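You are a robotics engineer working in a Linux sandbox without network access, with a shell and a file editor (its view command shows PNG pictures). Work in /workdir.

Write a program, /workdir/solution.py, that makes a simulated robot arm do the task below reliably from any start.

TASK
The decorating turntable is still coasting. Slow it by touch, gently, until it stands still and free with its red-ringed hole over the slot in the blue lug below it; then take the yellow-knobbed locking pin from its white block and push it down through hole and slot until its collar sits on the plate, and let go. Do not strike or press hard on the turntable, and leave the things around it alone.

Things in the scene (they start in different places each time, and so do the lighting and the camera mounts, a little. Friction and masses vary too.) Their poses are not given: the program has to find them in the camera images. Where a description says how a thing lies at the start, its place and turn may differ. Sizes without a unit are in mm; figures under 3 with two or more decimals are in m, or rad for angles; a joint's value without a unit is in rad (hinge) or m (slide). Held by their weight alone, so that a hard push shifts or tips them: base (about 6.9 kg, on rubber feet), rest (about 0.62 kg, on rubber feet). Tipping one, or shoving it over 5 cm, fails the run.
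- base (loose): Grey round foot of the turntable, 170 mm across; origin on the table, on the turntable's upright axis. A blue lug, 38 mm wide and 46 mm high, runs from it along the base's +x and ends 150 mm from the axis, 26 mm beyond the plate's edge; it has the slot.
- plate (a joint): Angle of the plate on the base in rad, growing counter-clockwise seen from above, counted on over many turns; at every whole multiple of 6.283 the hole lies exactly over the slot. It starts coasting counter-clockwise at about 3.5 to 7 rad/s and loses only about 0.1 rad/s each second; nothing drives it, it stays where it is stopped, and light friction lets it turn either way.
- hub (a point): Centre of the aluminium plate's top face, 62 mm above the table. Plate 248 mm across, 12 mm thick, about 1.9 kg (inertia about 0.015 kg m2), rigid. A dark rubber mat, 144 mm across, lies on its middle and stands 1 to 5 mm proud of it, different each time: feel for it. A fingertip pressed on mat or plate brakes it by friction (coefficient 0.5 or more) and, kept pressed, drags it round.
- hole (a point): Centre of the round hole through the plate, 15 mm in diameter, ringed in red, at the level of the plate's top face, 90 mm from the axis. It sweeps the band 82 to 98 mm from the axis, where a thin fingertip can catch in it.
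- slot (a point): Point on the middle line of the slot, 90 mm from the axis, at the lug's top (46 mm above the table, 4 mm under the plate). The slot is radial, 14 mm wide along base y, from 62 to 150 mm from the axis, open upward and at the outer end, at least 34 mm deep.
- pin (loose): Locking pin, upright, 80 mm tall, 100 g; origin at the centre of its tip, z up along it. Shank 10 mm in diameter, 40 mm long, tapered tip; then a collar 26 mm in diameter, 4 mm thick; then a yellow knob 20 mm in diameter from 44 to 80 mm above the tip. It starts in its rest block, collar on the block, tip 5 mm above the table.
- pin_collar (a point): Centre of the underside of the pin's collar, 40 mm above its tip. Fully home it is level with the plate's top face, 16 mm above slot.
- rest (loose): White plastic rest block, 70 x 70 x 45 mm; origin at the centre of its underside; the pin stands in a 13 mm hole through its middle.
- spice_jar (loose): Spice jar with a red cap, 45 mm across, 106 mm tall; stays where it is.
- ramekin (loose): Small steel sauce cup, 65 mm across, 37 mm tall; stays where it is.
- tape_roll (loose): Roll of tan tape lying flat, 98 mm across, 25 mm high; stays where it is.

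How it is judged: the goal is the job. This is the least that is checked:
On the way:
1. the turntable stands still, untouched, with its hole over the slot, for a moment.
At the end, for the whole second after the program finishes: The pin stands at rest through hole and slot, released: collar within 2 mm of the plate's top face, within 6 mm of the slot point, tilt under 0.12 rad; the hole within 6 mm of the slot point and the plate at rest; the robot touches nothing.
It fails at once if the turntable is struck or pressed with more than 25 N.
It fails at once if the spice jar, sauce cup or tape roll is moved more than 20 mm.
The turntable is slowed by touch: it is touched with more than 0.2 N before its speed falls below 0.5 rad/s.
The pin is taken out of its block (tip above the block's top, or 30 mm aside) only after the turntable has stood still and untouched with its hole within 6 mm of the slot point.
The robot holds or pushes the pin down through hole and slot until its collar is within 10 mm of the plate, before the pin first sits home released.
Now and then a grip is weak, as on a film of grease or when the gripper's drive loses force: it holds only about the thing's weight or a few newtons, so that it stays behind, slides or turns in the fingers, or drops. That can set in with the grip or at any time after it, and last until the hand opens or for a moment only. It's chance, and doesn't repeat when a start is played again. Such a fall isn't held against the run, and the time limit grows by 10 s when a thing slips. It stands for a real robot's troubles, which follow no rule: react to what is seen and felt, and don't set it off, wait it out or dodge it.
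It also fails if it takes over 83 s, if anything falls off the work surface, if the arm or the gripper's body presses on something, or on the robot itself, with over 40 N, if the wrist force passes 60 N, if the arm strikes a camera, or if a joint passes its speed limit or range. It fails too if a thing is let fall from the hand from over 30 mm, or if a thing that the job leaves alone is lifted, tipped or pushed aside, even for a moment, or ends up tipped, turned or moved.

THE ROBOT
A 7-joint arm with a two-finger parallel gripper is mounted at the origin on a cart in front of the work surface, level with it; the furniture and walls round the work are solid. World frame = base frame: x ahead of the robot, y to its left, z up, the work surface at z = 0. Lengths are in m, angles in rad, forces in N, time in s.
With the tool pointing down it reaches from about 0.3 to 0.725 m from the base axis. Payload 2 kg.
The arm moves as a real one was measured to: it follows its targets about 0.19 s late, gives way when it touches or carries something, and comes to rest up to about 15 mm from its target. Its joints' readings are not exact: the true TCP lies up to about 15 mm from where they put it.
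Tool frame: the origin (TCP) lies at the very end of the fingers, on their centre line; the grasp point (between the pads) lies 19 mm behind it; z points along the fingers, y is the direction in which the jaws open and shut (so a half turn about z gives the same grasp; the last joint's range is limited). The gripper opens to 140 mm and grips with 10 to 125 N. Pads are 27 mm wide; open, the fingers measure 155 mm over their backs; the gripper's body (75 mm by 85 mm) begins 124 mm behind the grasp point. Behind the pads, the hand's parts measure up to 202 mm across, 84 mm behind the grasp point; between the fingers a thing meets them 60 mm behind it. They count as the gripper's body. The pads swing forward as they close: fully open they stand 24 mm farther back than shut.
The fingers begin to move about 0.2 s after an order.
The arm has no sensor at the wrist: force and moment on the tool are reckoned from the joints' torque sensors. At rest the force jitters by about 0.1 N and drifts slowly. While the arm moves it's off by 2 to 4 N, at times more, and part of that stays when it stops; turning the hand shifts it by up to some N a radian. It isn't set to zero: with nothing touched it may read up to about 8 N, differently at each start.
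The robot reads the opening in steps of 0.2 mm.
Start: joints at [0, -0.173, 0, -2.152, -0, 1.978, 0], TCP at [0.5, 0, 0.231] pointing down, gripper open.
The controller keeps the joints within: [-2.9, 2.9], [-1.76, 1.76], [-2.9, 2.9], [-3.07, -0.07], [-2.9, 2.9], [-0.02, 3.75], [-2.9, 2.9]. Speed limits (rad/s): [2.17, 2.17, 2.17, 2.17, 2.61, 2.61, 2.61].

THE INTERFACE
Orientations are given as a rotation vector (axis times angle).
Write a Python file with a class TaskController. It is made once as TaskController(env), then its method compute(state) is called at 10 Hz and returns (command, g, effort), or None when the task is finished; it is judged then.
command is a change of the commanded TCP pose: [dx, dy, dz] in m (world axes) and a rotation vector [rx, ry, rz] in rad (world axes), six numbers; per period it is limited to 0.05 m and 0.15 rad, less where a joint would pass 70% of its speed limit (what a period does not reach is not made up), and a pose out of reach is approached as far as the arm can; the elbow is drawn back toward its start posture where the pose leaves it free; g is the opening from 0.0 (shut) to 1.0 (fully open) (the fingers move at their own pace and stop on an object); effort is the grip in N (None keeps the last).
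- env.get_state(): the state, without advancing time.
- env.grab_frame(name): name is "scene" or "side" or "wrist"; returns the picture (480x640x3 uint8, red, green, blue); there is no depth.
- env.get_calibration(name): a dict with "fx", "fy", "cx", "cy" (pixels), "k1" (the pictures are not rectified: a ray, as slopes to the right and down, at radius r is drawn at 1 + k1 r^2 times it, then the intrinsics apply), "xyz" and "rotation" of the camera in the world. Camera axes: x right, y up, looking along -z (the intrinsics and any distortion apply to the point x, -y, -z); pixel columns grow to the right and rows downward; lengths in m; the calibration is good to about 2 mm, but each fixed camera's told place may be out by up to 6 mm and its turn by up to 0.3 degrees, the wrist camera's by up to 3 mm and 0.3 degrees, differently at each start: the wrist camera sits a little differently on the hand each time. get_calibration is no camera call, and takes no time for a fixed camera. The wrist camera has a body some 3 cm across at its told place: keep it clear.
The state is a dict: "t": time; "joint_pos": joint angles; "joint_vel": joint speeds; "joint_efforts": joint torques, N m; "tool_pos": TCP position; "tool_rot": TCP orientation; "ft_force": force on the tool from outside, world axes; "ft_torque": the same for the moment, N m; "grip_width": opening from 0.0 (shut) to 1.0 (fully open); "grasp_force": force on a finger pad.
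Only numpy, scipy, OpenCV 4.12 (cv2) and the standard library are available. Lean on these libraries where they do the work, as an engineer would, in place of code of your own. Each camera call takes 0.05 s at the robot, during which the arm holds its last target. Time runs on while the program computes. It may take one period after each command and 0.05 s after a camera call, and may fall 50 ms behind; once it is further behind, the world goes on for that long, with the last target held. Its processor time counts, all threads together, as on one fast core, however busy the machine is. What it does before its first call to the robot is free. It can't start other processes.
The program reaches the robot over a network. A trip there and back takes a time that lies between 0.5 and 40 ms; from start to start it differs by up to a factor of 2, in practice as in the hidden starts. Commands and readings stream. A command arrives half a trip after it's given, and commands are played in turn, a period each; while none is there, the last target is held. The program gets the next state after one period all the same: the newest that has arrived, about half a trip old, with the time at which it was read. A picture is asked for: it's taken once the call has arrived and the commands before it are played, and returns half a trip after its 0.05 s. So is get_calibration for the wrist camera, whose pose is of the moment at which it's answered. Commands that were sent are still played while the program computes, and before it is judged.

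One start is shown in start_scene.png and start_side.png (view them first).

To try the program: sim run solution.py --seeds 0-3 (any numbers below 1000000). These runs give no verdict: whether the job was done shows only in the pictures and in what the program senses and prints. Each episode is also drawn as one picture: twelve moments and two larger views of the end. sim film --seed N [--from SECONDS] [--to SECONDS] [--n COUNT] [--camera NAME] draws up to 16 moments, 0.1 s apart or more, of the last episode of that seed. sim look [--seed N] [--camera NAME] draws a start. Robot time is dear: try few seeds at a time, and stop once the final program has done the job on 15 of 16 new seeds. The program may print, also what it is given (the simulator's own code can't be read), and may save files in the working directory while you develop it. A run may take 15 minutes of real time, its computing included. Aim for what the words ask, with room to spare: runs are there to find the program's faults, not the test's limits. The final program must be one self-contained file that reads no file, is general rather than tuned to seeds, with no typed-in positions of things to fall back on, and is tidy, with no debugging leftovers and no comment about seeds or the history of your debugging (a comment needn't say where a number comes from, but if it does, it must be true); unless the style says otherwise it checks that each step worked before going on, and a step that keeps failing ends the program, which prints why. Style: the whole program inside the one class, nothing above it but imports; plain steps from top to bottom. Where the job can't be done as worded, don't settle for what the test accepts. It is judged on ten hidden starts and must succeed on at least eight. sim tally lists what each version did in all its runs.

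View /workdir/start_scene.png

View /workdir/start_side.png

```bash
cd /workdir; ls -la; sim --help; sim run --help; sim film --help; sim look --help; nproc; python3 -V; python3 -c "import scipy,numpy;print(scipy.__version__,numpy.__version__)"; python3 -c "import matplotlib"
```

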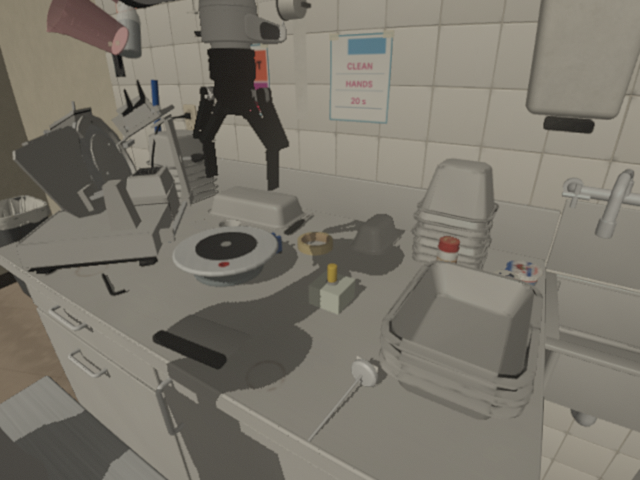

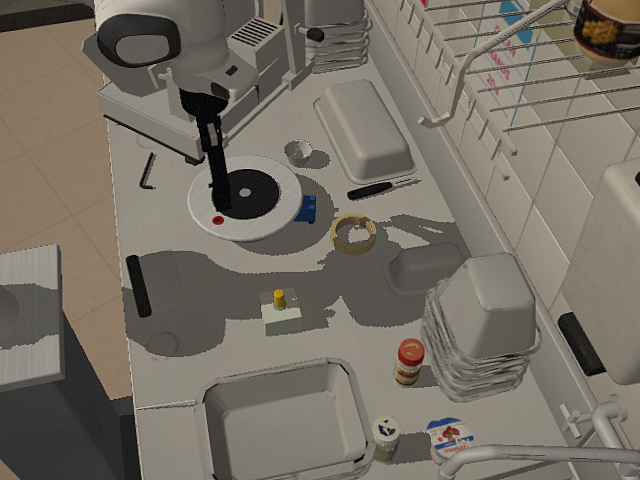

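```text
total 876
drwxr-xr-x  3 agent agent   4096 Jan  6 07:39 .
drwxr-xr-x 23 root  root    4096 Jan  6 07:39 ..
drwxr-xr-x  2 agent agent   4096 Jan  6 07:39 pics
-rw-r--r--  1 agent agent 365769 Jan  1  1970 start_scene.png
-rw-r--r--  1 agent agent 512575 Jan  1  1970 start_side.png
usage: sim [-h] {run,look,film,tally} ...

positional arguments:
  {run,look,film,tally}

options:
  -h, --help            show this help message and exit
usage: sim run [-h] [--seeds SEEDS] [--film] program

positional arguments:
  program

options:
  -h, --help     show this help message and exit
  --seeds SEEDS
  --film
usage: sim film [-h] [--seed SEED] [--from START] [--to STOP] [--n N]
                [--camera CAMERA]

options:
  -h, --help       show this help message and exit
  --seed SEED
  --from START
  --to STOP
  --n N
  --camera CAMERA
usage: sim look [-h] [--seed SEED] [--camera CAMERA]

options:
  -h, --help       show this help message and exit
  --seed SEED
  --camera CAMERA
4
Python 3.13.15
1.16.1 2.3.5
Traceback (most recent call last):
  File "<string>", line 1, in <module>
    import matplotlib
ModuleNotFoundError: No module named 'matplotlib'
```

```bash
cd /workdir; for s in 0 1 2 3 4 5; do for c in wrist side scene; do sim look --seed $s --camera $c; done; done; ls pics; sim tally
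```

```text
picture: /workdir/pics/look_1.png
picture: /workdir/pics/look_2.png
picture: /workdir/pics/look_3.png
picture: /workdir/pics/look_4.png
picture: /workdir/pics/look_5.png
picture: /workdir/pics/look_6.png
picture: /workdir/pics/look_7.png
picture: /workdir/pics/look_8.png
picture: /workdir/pics/look_9.png
picture: /workdir/pics/look_10.png
picture: /workdir/pics/look_11.png
picture: /workdir/pics/look_12.png
picture: /workdir/pics/look_13.png
picture: /workdir/pics/look_14.png
picture: /workdir/pics/look_15.png
picture: /workdir/pics/look_16.png
picture: /workdir/pics/look_17.png
picture: /workdir/pics/look_18.png
look_1.png
look_10.png
look_11.png
look_12.png
look_13.png
look_14.png
look_15.png
look_16.png
look_17.png
look_18.png
look_2.png
look_3.png
look_4.png
look_5.png
look_6.png
look_7.png
look_8.png
look_9.png
no runs yet
```

```bash
cd /workdir; cat > mont.py <<'E'
import sys,cv2,numpy as np
out,n=sys.argv[1],int(sys.argv[2]); ims=[cv2.imread(f) for f in sys.argv[3:]]
while len(ims)%n: ims.append(ims[0]*0)
cv2.imwrite(out,np.vstack([np.hstack(ims[i:i+n]) for i in range(0,len(ims),n)]))
E
python3 mont.py m1.png 3 pics/look_{1..9}.png; python3 mont.py m2.png 3 pics/look_{10..18}.png
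```

View /workdir/m1.png

View /workdir/m2.png

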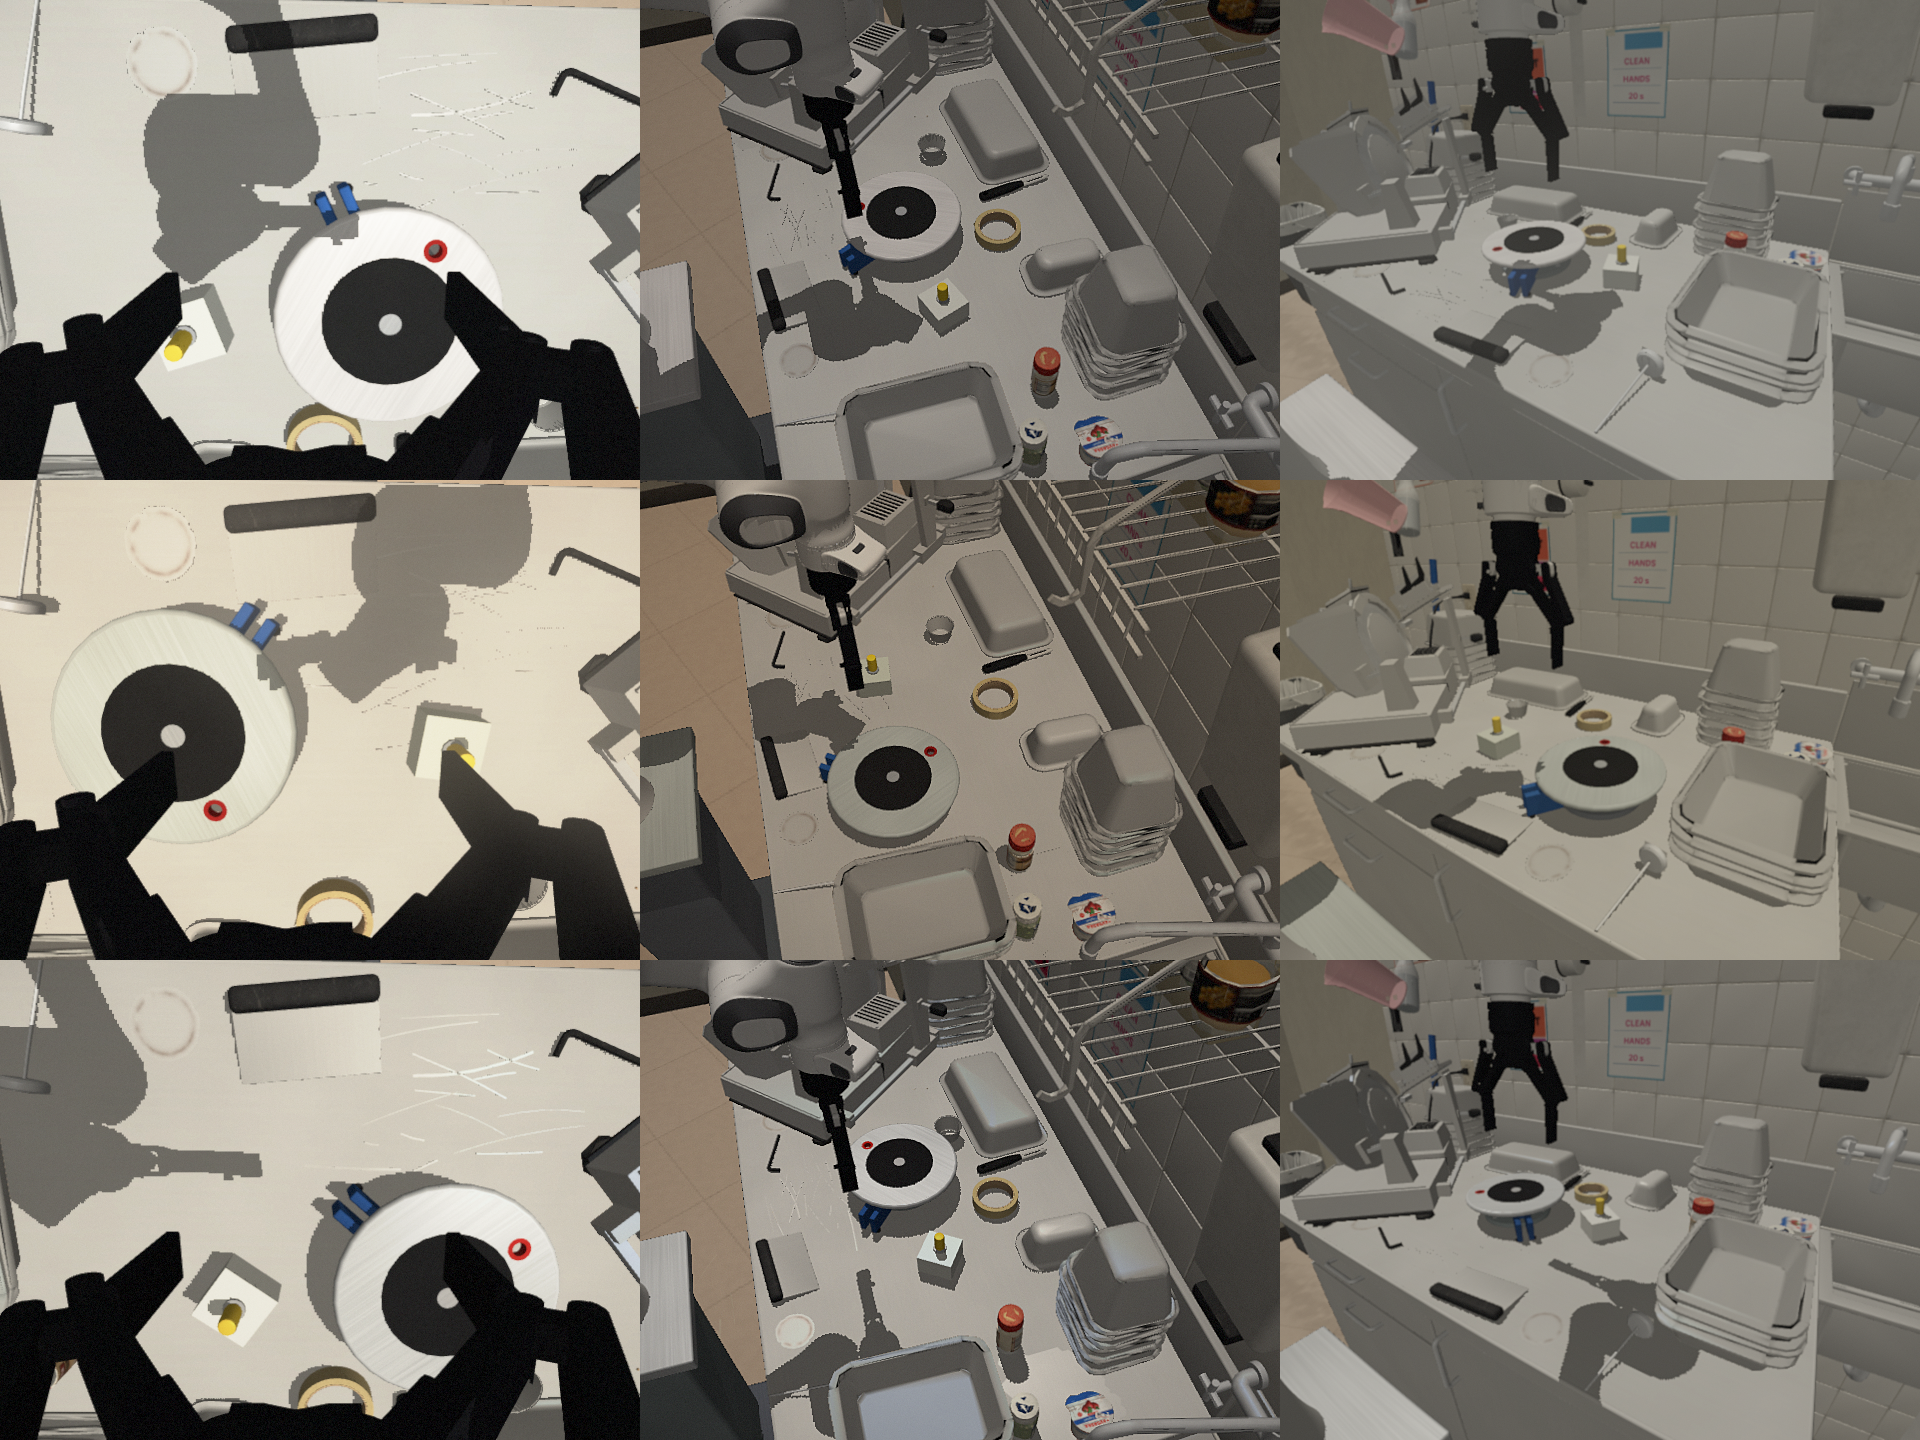

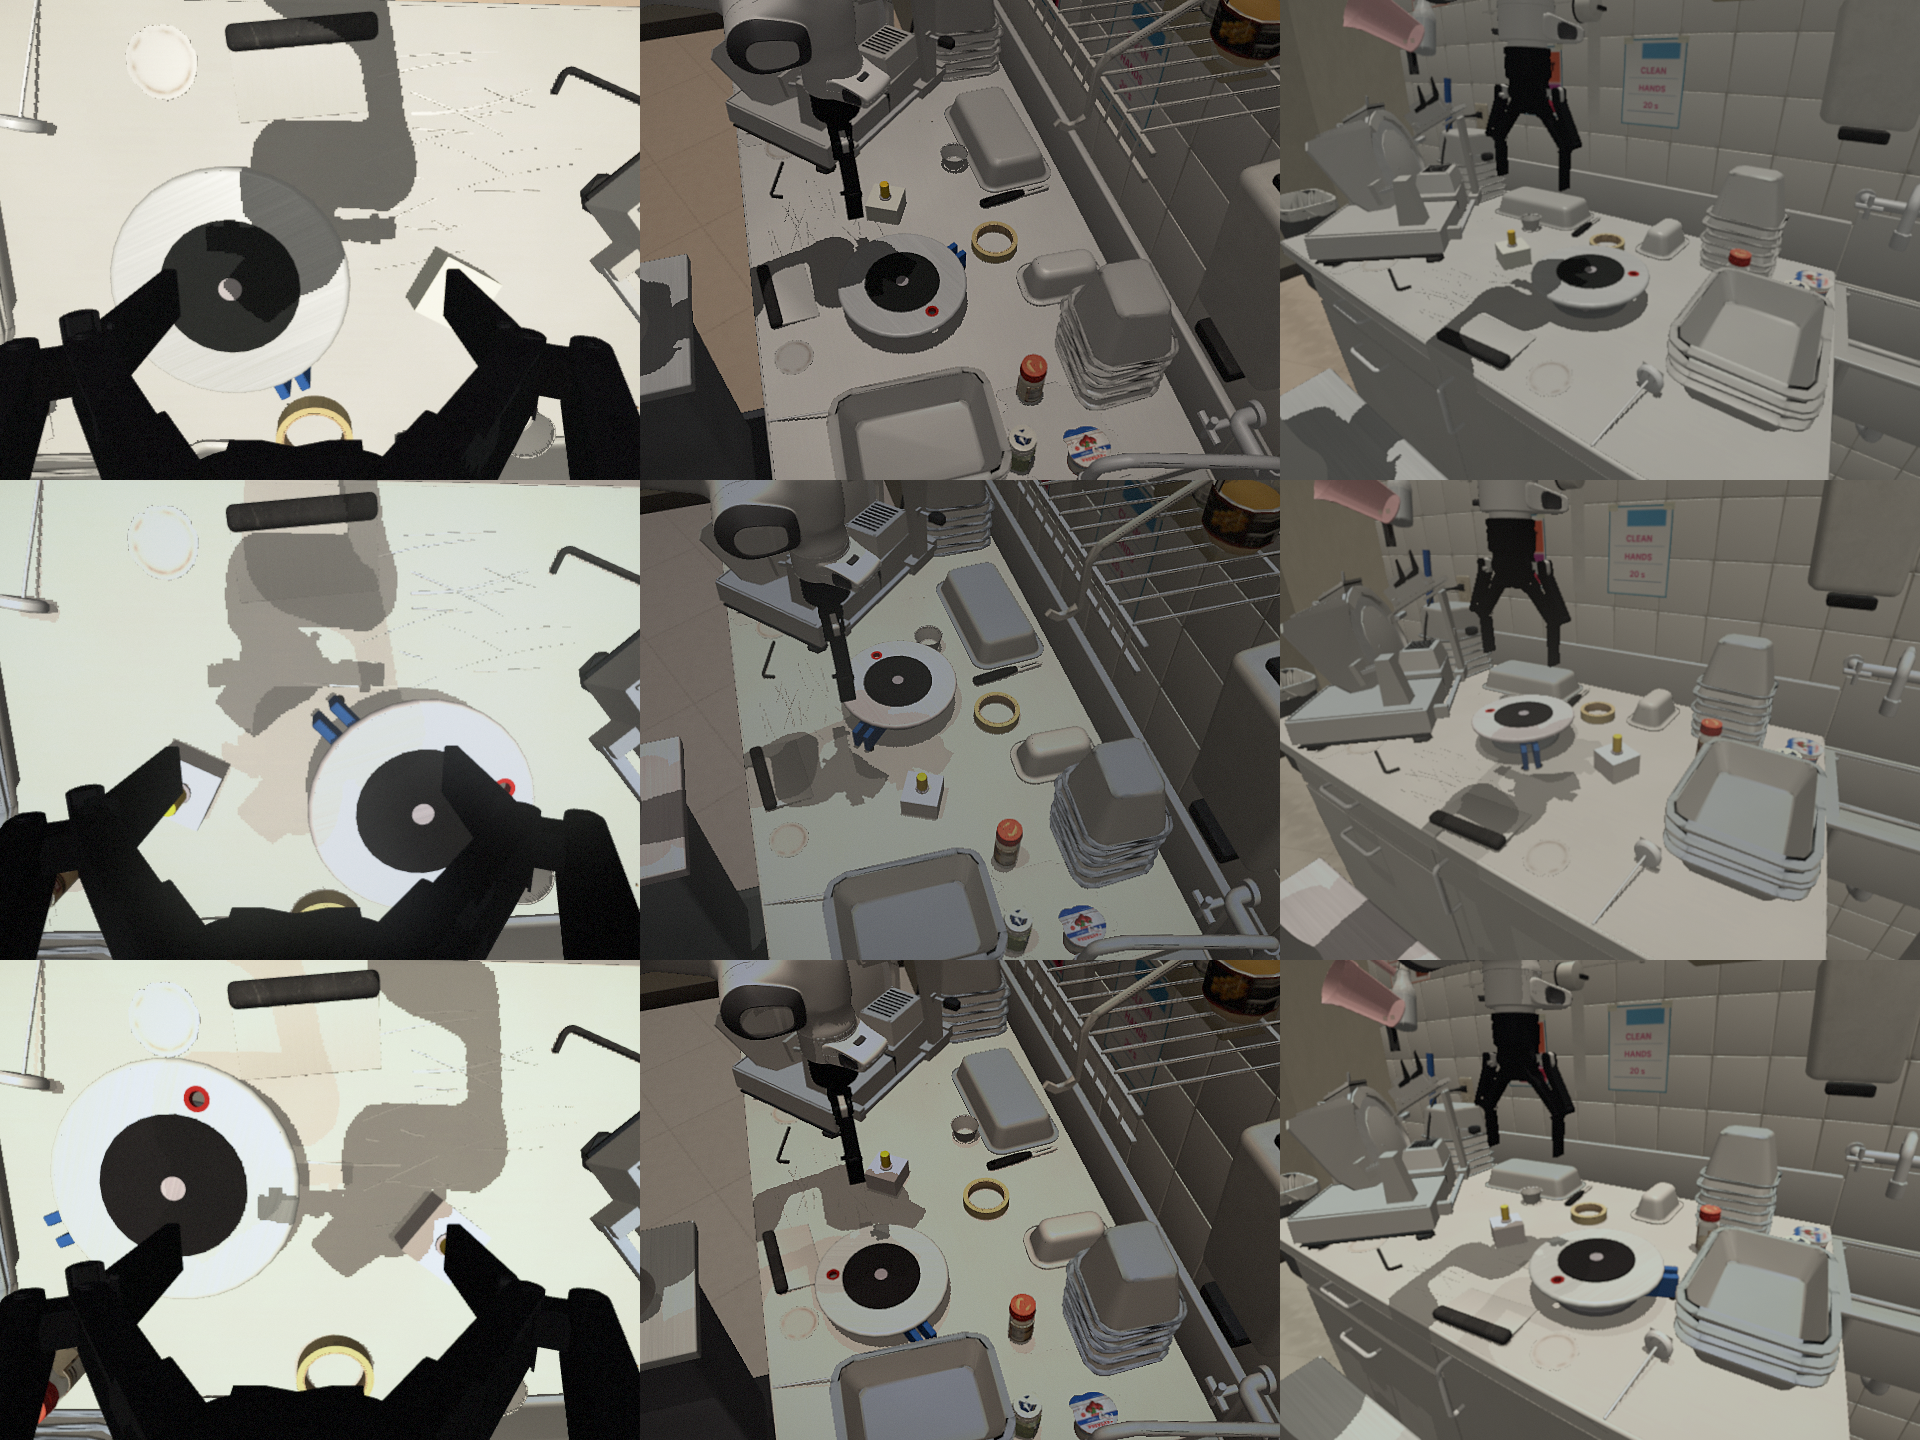

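```bash
cd /workdir; mkdir -p d; cat > probe.py <<'E'
import numpy as np, cv2, pickle
from scipy.spatial.transform import Rotation as R
np.set_printoptions(precision=4,suppress=True,linewidth=200)
class TaskController:
    def __init__(s,env):
        s.env=env; s.g=1.0; s.log=[]; s.fr=[]; s.gen=s.run(); s.cmd=None
    def compute(s,st):
        s.st=st
        if s.cmd is None: s.cmd=np.array(st['tool_pos'])
        s.log.append((dict(st),s.cmd.copy()))
        d=next(s.gen,None)
        if d is None:
            pickle.dump((s.log,s.fr),open('/workdir/d/probe.pkl','wb')); return None
        s.cmd=s.cmd+d[:3]
        return d,s.g,20
    def snap(s,n):
        t0=s.env.get_state()['t']
        im=s.env.grab_frame(n); c=s.env.get_calibration(n); st=s.env.get_state()
        s.fr.append((n,im,c,st)); print(n,t0,st['t'],c, st['tool_pos'],st['tool_rot'])
    def mv(s,d,n,w=8,r=(0,0,0)):
        u=np.linspace(0,1,n+1); u=np.diff(u*u*(3-2*u))
        for k in u: yield np.r_[np.array(d)*k,np.array(r)*k]
        for k in range(w): yield np.zeros(6)
    def run(s):
        for n in ('side','scene','wrist'): s.snap(n)
        s.g=0
        yield from s.mv([0,0,0],1,14)
        s.snap('wrist')
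        yield from s.mv([0.0,0.08,-0.06],10)
        for n in ('side','scene','wrist'): s.snap(n)
        yield from s.mv([0.01,0,0],10,3)
        yield from s.mv([-0.01,0,0],10,3)
        yield from s.mv([0,0.01,0],10,3)
        yield from s.mv([0,-0.01,0],10,3)
        yield from s.mv([0,0,-0.03],20,3)
        s.snap('wrist')
        s.g=0.145
        yield from s.mv([0.0,-0.2,0],12,r=(0,0,0))
        for n in ('side','scene','wrist'): s.snap(n)
E
sim run probe.py --seeds 0; python3 - <<'E'
import pickle,numpy as np,cv2
from scipy.spatial.transform import Rotation as R
np.set_printoptions(precision=2,suppress=True,linewidth=200)
log,fr=pickle.load(open('/workdir/d/probe.pkl','rb'))
R0=R.from_rotvec(log[0][0]['tool_rot'])
for st,c in log: print('%.2f'%st['t'],c*1000,(np.array(st['tool_pos'])-c)*1000,np.array(st['ft_force']),(R.from_rotvec(st['tool_rot'])*R0.inv()).as_rotvec()*57.3,'%.3f'%st['grip_width'],st['grasp_force'])
for i,(n,im,c,st) in enumerate(fr):
    cv2.imwrite(f'/workdir/d/p{i}.png',im[...,::-1])
    if n=='wrist':
        T=R.from_rotvec(st['tool_rot']); print(i,T.inv().apply(np.array(c['xyz'])-st['tool_pos'])*1000,(T.inv()*R.from_rotvec(c['rotation'])).as_rotvec()*57.3)
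E
python3 mont.py m1.png 2 d/p3.png d/p6.png d/p7.png d/p10.png
```

View /workdir/m1.png

```text
seed 0: ran (14.67 s)
  peaks (forces smoothed over 0.04 s; joint_speed as a share of its limit): {'wrist_N': 1.14, 'joint_speed': 0.19}
  printed:
    side 0.0 0.05 {'fx': 671.2901795227351, 'fy': 671.2901795227351, 'cx': 319.52552372240217, 'cy': 247.33574661240735, 'k1': -0.08363365260745179, 'xyz': array([ 0.4515, -0.8322,  1.082 ]), 'rotation': array([ 0.6805, -0.0891, -0.3   ])} [ 0.5005 -0.      0.2319] [ 3.1416 -0.      0.0027]
    scene 0.05 0.1 {'fx': 348.92459971776174, 'fy': 348.92459971776174, 'cx': 317.77357804534887, 'cy': 237.20737642586883, 'k1': -0.05604692982922548, 'xyz': array([ 0.0314, -0.4316,  0.4159]), 'rotation': array([ 1.0417, -0.5692, -0.9445])} [0.5005 0.     0.2319] [-3.1416 -0.     -0.0027]
    wrist 0.1 0.15 {'fx': 400.15225316968076, 'fy': 400.15225316968076, 'cx': 325.0608679268395, 'cy': 236.88745614713932, 'k1': -0.00448135903214542, 'xyz': array([0.4243, 0.0074, 0.4563]), 'rotation': array([-0.1855, -0.1844,  1.5626])} [0.5005 0.     0.2319] [3.1416 0.     0.0027]
    wrist 1.65 1.7083 {'fx': 400.15225316968076, 'fy': 400.15225316968076, 'cx': 325.0608679268395, 'cy': 236.88745614713932, 'k1': -0.00448135903214542, 'xyz': array([0.4243, 0.0074, 0.4563]), 'rotation': array([-0.1855, -0.1844,  1.5626])} [ 0.5005 -0.      0.2319] [-3.1416  0.     -0.0027]
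    side 3.5083 3.5583 {'fx': 671.2901795227351, 'fy': 671.2901795227351, 'cx': 319.52552372240217, 'cy': 247.33574661240735, 'k1': -0.08363365260745179, 'xyz': array([ 0.4515, -0.8322,  1.082 ]), 'rotation': array([ 0.6805, -0.0891, -0.3   ])} [0.4991 0.0759 0.1742] [ 3.1326  0.0253 -0.0157]
    scene 3.5583 3.6083 {'fx': 348.92459971776174, 'fy': 348.92459971776174, 'cx': 317.77357804534887, 'cy': 237.20737642586883, 'k1': -0.05604692982922548, 'xyz': array([ 0.0314, -0.4316,  0.4159]), 'rotation': array([ 1.0417, -0.5692, -0.9445])} [0.4991 0.076  0.1742] [ 3.1327  0.0253 -0.0157]
    wrist 3.6083 3.6583 {'fx': 400.15225316968076, 'fy': 400.15225316968076, 'cx': 325.0608679268395, 'cy': 236.88745614713932, 'k1': -0.00448135903214542, 'xyz': array([0.4253, 0.0841, 0.3994]), 'rotation': array([-0.182 , -0.1702,  1.5804])} [0.4991 0.076  0.1742] [ 3.1327  0.0253 -0.0157]
    wrist 11.1583 11.2083 {'fx': 400.15225316968076, 'fy': 400.15225316968076, 'cx': 325.0608679268395, 'cy': 236.88745614713932, 'k1': -0.00448135903214542, 'xyz': array([0.4253, 0.0868, 0.3709]), 'rotation': array([-0.1787, -0.1729,  1.5619])} [0.4989 0.0786 0.1457] [ 3.1388 -0.0029 -0.0155]
    side 13.2083 13.2583 {'fx': 671.2901795227351, 'fy': 671.2901795227351, 'cx': 319.52552372240217, 'cy': 247.33574661240735, 'k1': -0.08363365260745179, 'xyz': array([ 0.4515, -0.8322,  1.082 ]), 'rotation': array([ 0.6805, -0.0891, -0.3   ])} [ 0.4953 -0.1149  0.1432] [-3.1319  0.0172  0.007 ]
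    scene 13.2583 13.3083 {'fx': 348.92459971776174, 'fy': 348.92459971776174, 'cx': 317.77357804534887, 'cy': 237.20737642586883, 'k1': -0.05604692982922548, 'xyz': array([ 0.0314, -0.4316,  0.4159]), 'rotation': array([ 1.0417, -0.5692, -0.9445])} [ 0.4953 -0.115   0.1432] [-3.132   0.0173  0.007 ]
    wrist 13.3083 13.3667 {'fx': 400.15225316968076, 'fy': 400.15225316968076, 'cx': 325.0608679268395, 'cy': 236.88745614713932, 'k1': -0.00448135903214542, 'xyz': array([ 0.4205, -0.1089,  0.3681]), 'rotation': array([-0.174 , -0.1855,  1.5509])} [ 0.4953 -0.115   0.1432] [-3.1322  0.0174  0.0071]
seed 0 drawn, picture: /workdir/pics/film_1_0.png
1 run
0.00 [500.54   0.   231.9 ] [0. 0. 0.] [ 2.56  2.77 -4.5 ] [0. 0. 0.] 1.000 0.0
0.25 [500.54   0.   231.9 ] [ 0. -0.  0.] [ 2.44  2.47 -4.5 ] [-0. -0.  0.] 1.000 0.0
0.35 [500.54   0.   231.9 ] [ 0. -0.  0.] [ 2.41  2.29 -4.38] [ 0. -0.  0.] 1.000 0.0
0.45 [500.54   0.   231.9 ] [ 0. -0.  0.] [ 2.63  2.   -4.73] [-0. -0.  0.] 0.841 0.0
0.55 [500.54   0.   231.9 ] [ 0.  0. -0.] [ 2.44  1.93 -5.32] [ 0. -0.  0.] 0.662 0.0
0.65 [500.54   0.   231.9 ] [ 0.  0. -0.] [ 2.67  1.99 -5.15] [ 0. -0.  0.] 0.483 0.0
0.75 [500.54   0.   231.9 ] [ 0. -0.  0.] [ 2.77  2.21 -5.24] [ 0. -0. -0.] 0.304 0.0
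0.85 [500.54   0.   231.9 ] [ 0.  0. -0.] [ 2.82  2.37 -4.91] [-0. -0.  0.] 0.126 0.0
0.95 [500.54   0.   231.9 ] [ 0. -0.  0.] [ 2.94  2.13 -5.01] [-0. -0.  0.] 0.001 0.0
1.05 [500.54   0.   231.9 ] [ 0.  0. -0.] [ 3.05  2.29 -5.16] [-0. -0.  0.] 0.000 0.0
1.15 [500.54   0.   231.9 ] [ 0. -0. -0.] [ 3.16  2.31 -5.2 ] [ 0. -0.  0.] 0.000 0.0
1.25 [500.54   0.   231.9 ] [0. 0. 0.] [ 3.25  2.23 -5.11] [ 0. -0.  0.] 0.000 0.0
1.35 [500.54   0.   231.9 ] [ 0. -0.  0.] [ 3.24  2.06 -4.83] [ 0. -0. -0.] 0.000 0.0
1.45 [500.54   0.   231.9 ] [ 0.  0. -0.] [ 3.23  2.35 -4.97] [ 0. -0.  0.] 0.000 0.0
1.55 [500.54   0.   231.9 ] [ 0. -0. -0.] [ 3.3   2.29 -5.  ] [-0. -0. -0.] 0.000 0.0
1.65 [500.54   0.   231.9 ] [ 0. -0. -0.] [ 3.42  2.5  -5.04] [-0. -0. -0.] 0.000 0.0
1.81 [500.54   2.24 230.22] [-0.   -2.24  1.68] [ 3.46  2.5  -5.13] [ 0.  0. -0.] 0.000 0.0
1.91 [500.54   8.32 225.66] [ 0.   -8.28  6.23] [ 3.52  2.18 -5.25] [-0.  0.  0.] 0.000 0.0
2.01 [500.54  17.28 218.94] [ -0.17 -15.96  12.37] [ 1.37  2.97 -5.49] [-0.03  0.07  0.16] 0.000 0.0
2.11 [500.54  28.16 210.78] [ -1.05 -22.37  17.69] [ 2.12  2.64 -6.01] [-0.09  0.3   0.47] 0.000 0.0
2.21 [500.54  40.   201.9 ] [ -0.92 -25.89  20.73] [-0.96  3.31 -4.39] [-0.19  0.35  0.66] 0.000 0.0
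2.31 [500.54  51.84 193.02] [ -0.63 -26.52  21.26] [ 3.84  1.88 -3.91] [-0.29  0.37  0.8 ] 0.000 0.0
2.41 [500.54  62.72 184.86] [ -0.59 -24.99  19.89] [ 1.09  2.27 -5.13] [-0.39  0.4   0.91] 0.000 0.0
2.51 [500.54  71.68 178.14] [ -0.76 -21.89  17.2 ] [ 1.68  1.62 -4.42] [-0.47  0.44  0.99] 0.000 0.0
2.61 [500.54  77.76 173.58] [ -1.03 -17.36  13.39] [ 2.45  2.29 -4.81] [-0.51  0.5   1.03] 0.000 0.0
2.71 [500.54  80.   171.9 ] [ -1.33 -11.31   8.44] [ 2.17  2.85 -6.58] [-0.53  0.56  1.04] 0.000 0.0
2.81 [500.54  80.   171.9 ] [-1.6  -6.16  4.15] [ 1.23  2.2  -6.07] [-0.54  0.64  1.04] 0.000 0.0
2.91 [500.54  80.   171.9 ] [-1.66 -4.24  2.38] [ 2.94  2.42 -5.01] [-0.53  0.7   1.01] 0.000 0.0
3.01 [500.54  80.   171.9 ] [-1.56 -4.1   2.22] [ 2.78  3.29 -4.9 ] [-0.53  0.69  0.97] 0.000 0.0
3.11 [500.54  80.   171.9 ] [-1.48 -4.09  2.24] [ 3.95  3.53 -5.48] [-0.53  0.68  0.96] 0.000 0.0
3.21 [500.54  80.   171.9 ] [-1.46 -4.08  2.25] [ 3.8   2.65 -5.65] [-0.53  0.67  0.95] 0.000 0.0
3.31 [500.54  80.   171.9 ] [-1.45 -4.08  2.25] [ 3.69  2.75 -5.38] [-0.53  0.67  0.94] 0.000 0.0
3.41 [500.54  80.   171.9 ] [-1.45 -4.08  2.25] [ 3.3   2.71 -5.26] [-0.53  0.67  0.93] 0.000 0.0
3.51 [500.54  80.   171.9 ] [-1.44 -4.07  2.26] [ 3.04  3.12 -5.09] [-0.52  0.67  0.93] 0.000 0.0
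3.76 [500.82  80.   171.9 ] [-1.74 -3.95  2.27] [ 2.65  3.06 -5.8 ] [-0.49  0.67  0.92] 0.000 0.0
3.86 [501.58  80.   171.9 ] [-2.48 -3.92  2.28] [ 2.49  2.5  -5.49] [-0.49  0.67  0.92] 0.000 0.0
3.96 [502.7  80.  171.9] [-3.49 -3.92  2.31] [ 1.86  2.91 -5.25] [-0.48  0.65  0.92] 0.000 0.0
4.06 [504.06  80.   171.9 ] [-4.62 -3.96  2.37] [ 1.5   4.36 -5.12] [-0.46  0.62  0.9 ] 0.000 0.0
4.16 [505.54  80.   171.9 ] [-5.8  -4.03  2.43] [ 1.96  4.16 -4.83] [-0.44  0.58  0.89] 0.000 0.0
4.26 [507.02  80.   171.9 ] [-6.88 -4.11  2.32] [ 3.25  2.98 -5.2 ] [-0.42  0.53  0.87] 0.000 0.0
4.36 [508.38  80.   171.9 ] [-7.79 -4.18  1.93] [ 1.02  2.79 -7.27] [-0.4   0.49  0.85] 0.000 0.0
4.46 [509.5  80.  171.9] [-8.43 -4.23  1.4 ] [ 1.74  2.71 -5.78] [-0.38  0.48  0.83] 0.000 0.0
4.56 [510.26  80.   171.9 ] [-8.47 -4.23  1.11] [ 1.31  2.99 -4.97] [-0.37  0.48  0.81] 0.000 0.0
4.66 [510.54  80.   171.9 ] [-7.8  -4.15  1.04] [-0.2   2.8  -5.39] [-0.35  0.48  0.8 ] 0.000 0.0
4.76 [510.54  80.   171.9 ] [-6.95 -4.06  1.02] [ 1.19  2.82 -6.01] [-0.33  0.47  0.79] 0.000 0.0
4.86 [510.54  80.   171.9 ] [-6.44 -3.97  0.95] [ 0.47  2.53 -5.76] [-0.32  0.47  0.79] 0.000 0.0
4.96 [510.54  80.   171.9 ] [-6.23 -3.89  0.88] [ 0.14  3.35 -6.33] [-0.31  0.47  0.79] 0.000 0.0
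5.06 [510.26  80.   171.9 ] [-5.9  -3.83  0.86] [ 0.42  3.01 -6.01] [-0.3   0.48  0.79] 0.000 0.0
5.16 [509.5  80.  171.9] [-5.15 -3.78  0.86] [-0.27  2.66 -5.82] [-0.3   0.48  0.8 ] 0.000 0.0
5.26 [508.38  80.   171.9 ] [-4.04 -3.69  0.86] [-0.06  2.23 -5.15] [-0.29  0.48  0.81] 0.000 0.0
5.36 [507.02  80.   171.9 ] [-2.7  -3.57  0.86] [ 0.11  2.92 -5.57] [-0.28  0.48  0.82] 0.000 0.0
5.46 [505.54  80.   171.9 ] [-1.25 -3.39  0.86] [ 0.28  2.21 -5.31] [-0.28  0.48  0.84] 0.000 0.0
5.56 [504.06  80.   171.9 ] [ 0.2  -3.17  0.87] [ 0.63  2.35 -5.61] [-0.28  0.48  0.86] 0.000 0.0
5.66 [502.7  80.  171.9] [ 1.53 -2.93  0.87] [ 0.62  2.24 -5.67] [-0.27  0.48  0.87] 0.000 0.0
5.76 [501.58  80.   171.9 ] [ 2.61 -2.68  0.87] [ 1.21  2.43 -5.62] [-0.27  0.48  0.88] 0.000 0.0
5.86 [500.82  80.   171.9 ] [ 3.33 -2.45  0.87] [ 1.57  3.13 -5.73] [-0.26  0.48  0.88] 0.000 0.0
5.96 [500.54  80.   171.9 ] [ 3.51 -2.27  0.8 ] [ 1.76  1.88 -5.69] [-0.26  0.49  0.88] 0.000 0.0
6.06 [500.54  80.   171.9 ] [ 3.29 -2.17  0.61] [ 1.59  3.39 -5.86] [-0.26  0.51  0.88] 0.000 0.0
6.16 [500.54  80.   171.9 ] [ 3.11 -2.14  0.45] [ 1.68  3.97 -6.57] [-0.26  0.53  0.88] 0.000 0.0
6.26 [500.54  80.   171.9 ] [ 3.04 -2.14  0.39] [ 2.26  3.24 -6.62] [-0.26  0.54  0.88] 0.000 0.0
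6.36 [500.54  80.28 171.9 ] [ 3.04 -2.42  0.38] [ 2.41  3.42 -6.49] [-0.25  0.54  0.87] 0.000 0.0
6.46 [500.54  81.04 171.9 ] [ 3.02 -3.1   0.38] [ 2.13  3.41 -6.09] [-0.25  0.54  0.87] 0.000 0.0
6.56 [500.54  82.16 171.9 ] [ 2.97 -3.88  0.38] [ 1.5   2.96 -6.11] [-0.25  0.54  0.87] 0.000 0.0
6.66 [500.54  83.52 171.9 ] [ 2.86 -4.5   0.38] [ 1.99  4.1  -5.24] [-0.25  0.54  0.87] 0.000 0.0
6.76 [500.54  85.   171.9 ] [ 2.68 -4.88  0.39] [ 0.42  3.84 -5.8 ] [-0.25  0.54  0.87] 0.000 0.0
6.86 [500.54  86.48 171.9 ] [ 2.47 -5.04  0.39] [ 1.01  3.89 -6.2 ] [-0.25  0.54  0.87] 0.000 0.0
6.96 [500.54  87.84 171.9 ] [ 2.24 -4.99  0.39] [ 0.55  2.23 -4.88] [-0.25  0.54  0.87] 0.000 0.0
7.06 [500.54  88.96 171.9 ] [ 2.01 -4.73  0.39] [ 0.64  2.5  -5.58] [-0.25  0.54  0.87] 0.000 0.0
7.16 [500.54  89.72 171.9 ] [ 1.8  -4.25  0.38] [ 1.55  2.77 -4.09] [-0.25  0.54  0.87] 0.000 0.0
7.26 [500.54  90.   171.9 ] [ 1.63 -3.52  0.39] [ 2.84  3.29 -6.52] [-0.25  0.54  0.87] 0.000 0.0
7.36 [500.54  90.   171.9 ] [ 1.51 -2.84  0.38] [ 2.16  1.79 -6.12] [-0.25  0.54  0.87] 0.000 0.0
7.46 [500.54  90.   171.9 ] [ 1.45 -2.5   0.38] [ 2.78  1.06 -6.48] [-0.25  0.54  0.87] 0.000 0.0
7.56 [500.54  90.   171.9 ] [ 1.44 -2.41  0.38] [ 3.49  1.79 -6.06] [-0.25  0.54  0.87] 0.000 0.0
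7.66 [500.54  89.72 171.9 ] [ 1.43 -2.12  0.38] [ 3.71  2.01 -6.27] [-0.25  0.54  0.87] 0.000 0.0
7.76 [500.54  88.96 171.9 ] [ 1.44 -1.41  0.38] [ 3.98  2.36 -6.37] [-0.25  0.54  0.86] 0.000 0.0
7.86 [500.54  87.84 171.9 ] [ 1.49 -0.58  0.39] [ 4.18  2.26 -5.3 ] [-0.25  0.54  0.83] 0.000 0.0
7.96 [500.54  86.48 171.9 ] [1.61 0.14 0.39] [ 2.02  2.34 -5.68] [-0.24  0.54  0.75] 0.000 0.0
8.06 [500.54  85.   171.9 ] [1.77 0.66 0.39] [ 3.33  3.88 -5.11] [-0.23  0.54  0.64] 0.000 0.0
8.16 [500.54  83.52 171.9 ] [1.97 0.99 0.4 ] [ 2.57  3.8  -5.59] [-0.22  0.54  0.51] 0.000 0.0
8.26 [500.54  82.16 171.9 ] [2.17 1.15 0.4 ] [ 1.    3.29 -4.71] [-0.2   0.55  0.37] 0.000 0.0
8.36 [500.54  81.04 171.9 ] [2.36 1.12 0.4 ] [ 1.41  2.69 -4.36] [-0.19  0.55  0.23] 0.000 0.0
8.46 [500.54  80.28 171.9 ] [2.53 0.86 0.4 ] [ 1.66  3.8  -4.72] [-0.18  0.55  0.11] 0.000 0.0
8.56 [500.54  80.   171.9 ] [2.66 0.33 0.4 ] [ 1.61  5.15 -4.79] [-0.17  0.55  0.02] 0.000 0.0
8.66 [500.54  80.   171.9 ] [ 2.74 -0.18  0.4 ] [ 1.    3.69 -5.27] [-0.16  0.55 -0.04] 0.000 0.0
8.76 [500.54  80.   171.9 ] [ 2.77 -0.39  0.41] [ 1.78  4.16 -5.56] [-0.16  0.55 -0.07] 0.000 0.0
8.86 [500.54  80.   171.9 ] [ 2.77 -0.4   0.4 ] [ 1.73  4.16 -5.47] [-0.16  0.55 -0.07] 0.000 0.0
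8.96 [500.54  80.   171.68] [ 2.77 -0.41  0.62] [ 1.66  4.06 -5.39] [-0.16  0.55 -0.07] 0.000 0.0
9.06 [500.54  80.   171.06] [ 2.74 -0.41  1.21] [ 1.02  3.85 -5.58] [-0.16  0.56 -0.07] 0.000 0.0
9.16 [500.54  80.   170.08] [ 2.55 -0.45  2.01] [ 1.66  4.27 -5.28] [-0.17  0.58 -0.07] 0.000 0.0
9.26 [500.54  80.   168.78] [ 2.1  -0.53  2.88] [ 1.31  3.71 -3.36] [-0.17  0.63 -0.07] 0.000 0.0
9.36 [500.54  80.   167.21] [ 1.39 -0.68  3.77] [ 4.11  4.98 -5.1 ] [-0.19  0.72 -0.08] 0.000 0.0
9.46 [500.54  80.   165.42] [ 0.68 -0.83  4.64] [ 1.57  2.89 -4.96] [-0.2   0.79 -0.08] 0.000 0.0
9.56 [500.54  80.   163.45] [ 0.3  -0.92  5.44] [ 1.76  2.73 -5.24] [-0.2   0.78 -0.08] 0.000 0.0
9.66 [500.54  80.   161.34] [-0.04 -1.01  6.13] [ 1.25  1.42 -4.12] [-0.19  0.75 -0.09] 0.000 0.0
9.76 [500.54  80.   159.14] [-0.42 -1.09  6.75] [ 2.3   2.16 -4.64] [-0.19  0.72 -0.09] 0.000 0.0
9.86 [500.54  80.   156.9 ] [-0.82 -1.18  7.32] [ 2.08  3.64 -3.12] [-0.18  0.68 -0.09] 0.000 0.0
9.96 [500.54  80.   154.66] [-1.19 -1.25  7.79] [ 1.41  0.93 -3.09] [-0.17  0.64 -0.09] 0.000 0.0
10.06 [500.54  80.   152.46] [-1.42 -1.3   8.02] [ 2.07  4.47 -3.73] [-0.17  0.61 -0.09] 0.000 0.0
10.16 [500.54  80.   150.35] [-1.52 -1.33  7.97] [ 3.    3.87 -3.49] [-0.16  0.6  -0.1 ] 0.000 0.0
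10.26 [500.54  80.   148.38] [-1.56 -1.35  7.71] [ 1.86  1.91 -4.29] [-0.16  0.61 -0.1 ] 0.000 0.0
10.36 [500.54  80.   146.59] [-1.56 -1.36  7.33] [ 1.42  2.11 -2.73] [-0.16  0.61 -0.1 ] 0.000 0.0
10.46 [500.54  80.   145.02] [-1.55 -1.38  6.88] [ 2.34  4.75 -5.54] [-0.16  0.62 -0.1 ] 0.000 0.0
10.56 [500.54  80.   143.72] [-1.55 -1.39  6.38] [ 1.34  3.76 -3.95] [-0.16  0.63 -0.1 ] 0.000 0.0
10.66 [500.54  80.   142.74] [-1.55 -1.4   5.83] [ 3.17  2.07 -3.86] [-0.16  0.64 -0.11] 0.000 0.0
10.76 [500.54  80.   142.12] [-1.56 -1.4   5.21] [ 0.67  3.43 -3.13] [-0.16  0.65 -0.11] 0.000 0.0
10.86 [500.54  80.   141.9 ] [-1.58 -1.4   4.51] [ 1.21  4.21 -2.73] [-0.16  0.65 -0.11] 0.000 0.0
10.96 [500.54  80.   141.9 ] [-1.61 -1.4   3.96] [ 1.78  4.17 -4.85] [-0.16  0.66 -0.11] 0.000 0.0
11.06 [500.54  80.   141.9 ] [-1.62 -1.39  3.76] [ 2.04  3.59 -4.98] [-0.16  0.67 -0.11] 0.000 0.0
11.16 [500.54  80.   141.9 ] [-1.6  -1.39  3.76] [ 1.51  3.59 -5.28] [-0.16  0.67 -0.11] 0.000 0.0
11.31 [500.54  76.07 141.9 ] [-1.59  2.52  3.76] [ 1.37  3.75 -5.49] [-0.15  0.66 -0.11] 0.000 0.0
11.41 [500.54  65.19 141.9 ] [-1.51 12.5   3.71] [ 1.48  4.67 -5.46] [-0.15  0.67 -0.21] 0.000 0.0
11.51 [500.54  48.75 141.9 ] [-1.23 25.01  3.35] [ 1.65  5.75 -5.32] [-0.12  0.71 -0.42] 0.140 0.0
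11.61 [500.54  28.15 141.9 ] [-0.64 36.48  2.55] [ 0.61  5.9  -4.76] [-0.05  0.77 -0.48] 0.146 0.0
11.71 [500.54   4.77 141.9 ] [ 0.3  44.3   1.56] [ 3.83  5.13 -5.89] [ 0.05  0.85 -0.55] 0.146 0.0
11.81 [500.54 -20.   141.9 ] [ 1.27 47.86  0.74] [ 1.11  4.31 -5.95] [ 0.17  0.92 -0.67] 0.146 0.0
11.91 [500.54 -44.77 141.9 ] [ 1.81 47.98  0.4 ] [ 2.39  5.54 -5.38] [ 0.31  0.93 -0.8 ] 0.146 0.0
12.01 [500.54 -68.15 141.9 ] [ 1.58 45.62  0.39] [ 1.48  3.2  -5.65] [ 0.44  0.87 -0.91] 0.146 0.0
12.11 [500.54 -88.75 141.9 ] [ 0.32 41.29  0.42] [ 3.06  5.21 -3.26] [ 0.54  0.77 -0.98] 0.146 0.0
12.21 [ 500.54 -105.18  141.9 ] [-1.72 35.2   0.48] [ 2.44  3.3  -5.3 ] [ 0.63  0.64 -1.01] 0.146 0.0
12.31 [ 500.54 -116.06  141.9 ] [-4.07 27.09  0.66] [ 2.48  4.45 -5.02] [ 0.69  0.51 -1.01] 0.146 0.0
12.41 [ 500.54 -120.    141.9 ] [-5.79 16.52  1.22] [ 1.75  3.53 -7.39] [ 0.72  0.4  -0.98] 0.146 0.0
12.51 [ 500.54 -120.    141.9 ] [-6.27  7.5   1.72] [ 2.8   3.94 -5.05] [ 0.69  0.31 -0.94] 0.146 0.0
12.61 [ 500.54 -120.    141.9 ] [-6.06  3.97  1.8 ] [ 2.57  4.16 -5.21] [ 0.66  0.28 -0.89] 0.146 0.0
12.71 [ 500.54 -120.    141.9 ] [-5.71  3.8   1.56] [ 2.33  4.49 -5.07] [ 0.65  0.3  -0.82] 0.146 0.0
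12.81 [ 500.54 -120.    141.9 ] [-5.39  4.74  1.32] [ 3.23  5.24 -5.28] [ 0.63  0.33 -0.7 ] 0.146 0.0
12.91 [ 500.54 -120.    141.9 ] [-5.21  5.48  1.19] [ 2.    2.73 -4.52] [ 0.61  0.35 -0.61] 0.146 0.0
13.01 [ 500.54 -120.    141.9 ] [-5.17  5.65  1.18] [ 2.73  2.04 -4.36] [ 0.6   0.36 -0.58] 0.146 0.0
13.11 [ 500.54 -120.    141.9 ] [-5.19  5.46  1.22] [ 2.64  2.68 -4.4 ] [ 0.58  0.35 -0.6 ] 0.146 0.0
13.21 [ 500.54 -120.    141.9 ] [-5.23  5.21  1.25] [ 2.31  2.37 -4.5 ] [ 0.56  0.36 -0.62] 0.146 0.0
2 [ -75.89   -7.39 -224.52] [ 120.18 -120.15  -14.07]
3 [ -75.89   -7.39 -224.52] [ 120.18 -120.15  -14.07]
6 [ -75.89   -7.39 -224.52] [ 120.18 -120.15  -14.07]
7 [ -75.89   -7.39 -224.52] [ 120.18 -120.15  -14.07]
10 [ -75.89   -7.39 -224.52] [ 120.18 -120.15  -14.07]
```

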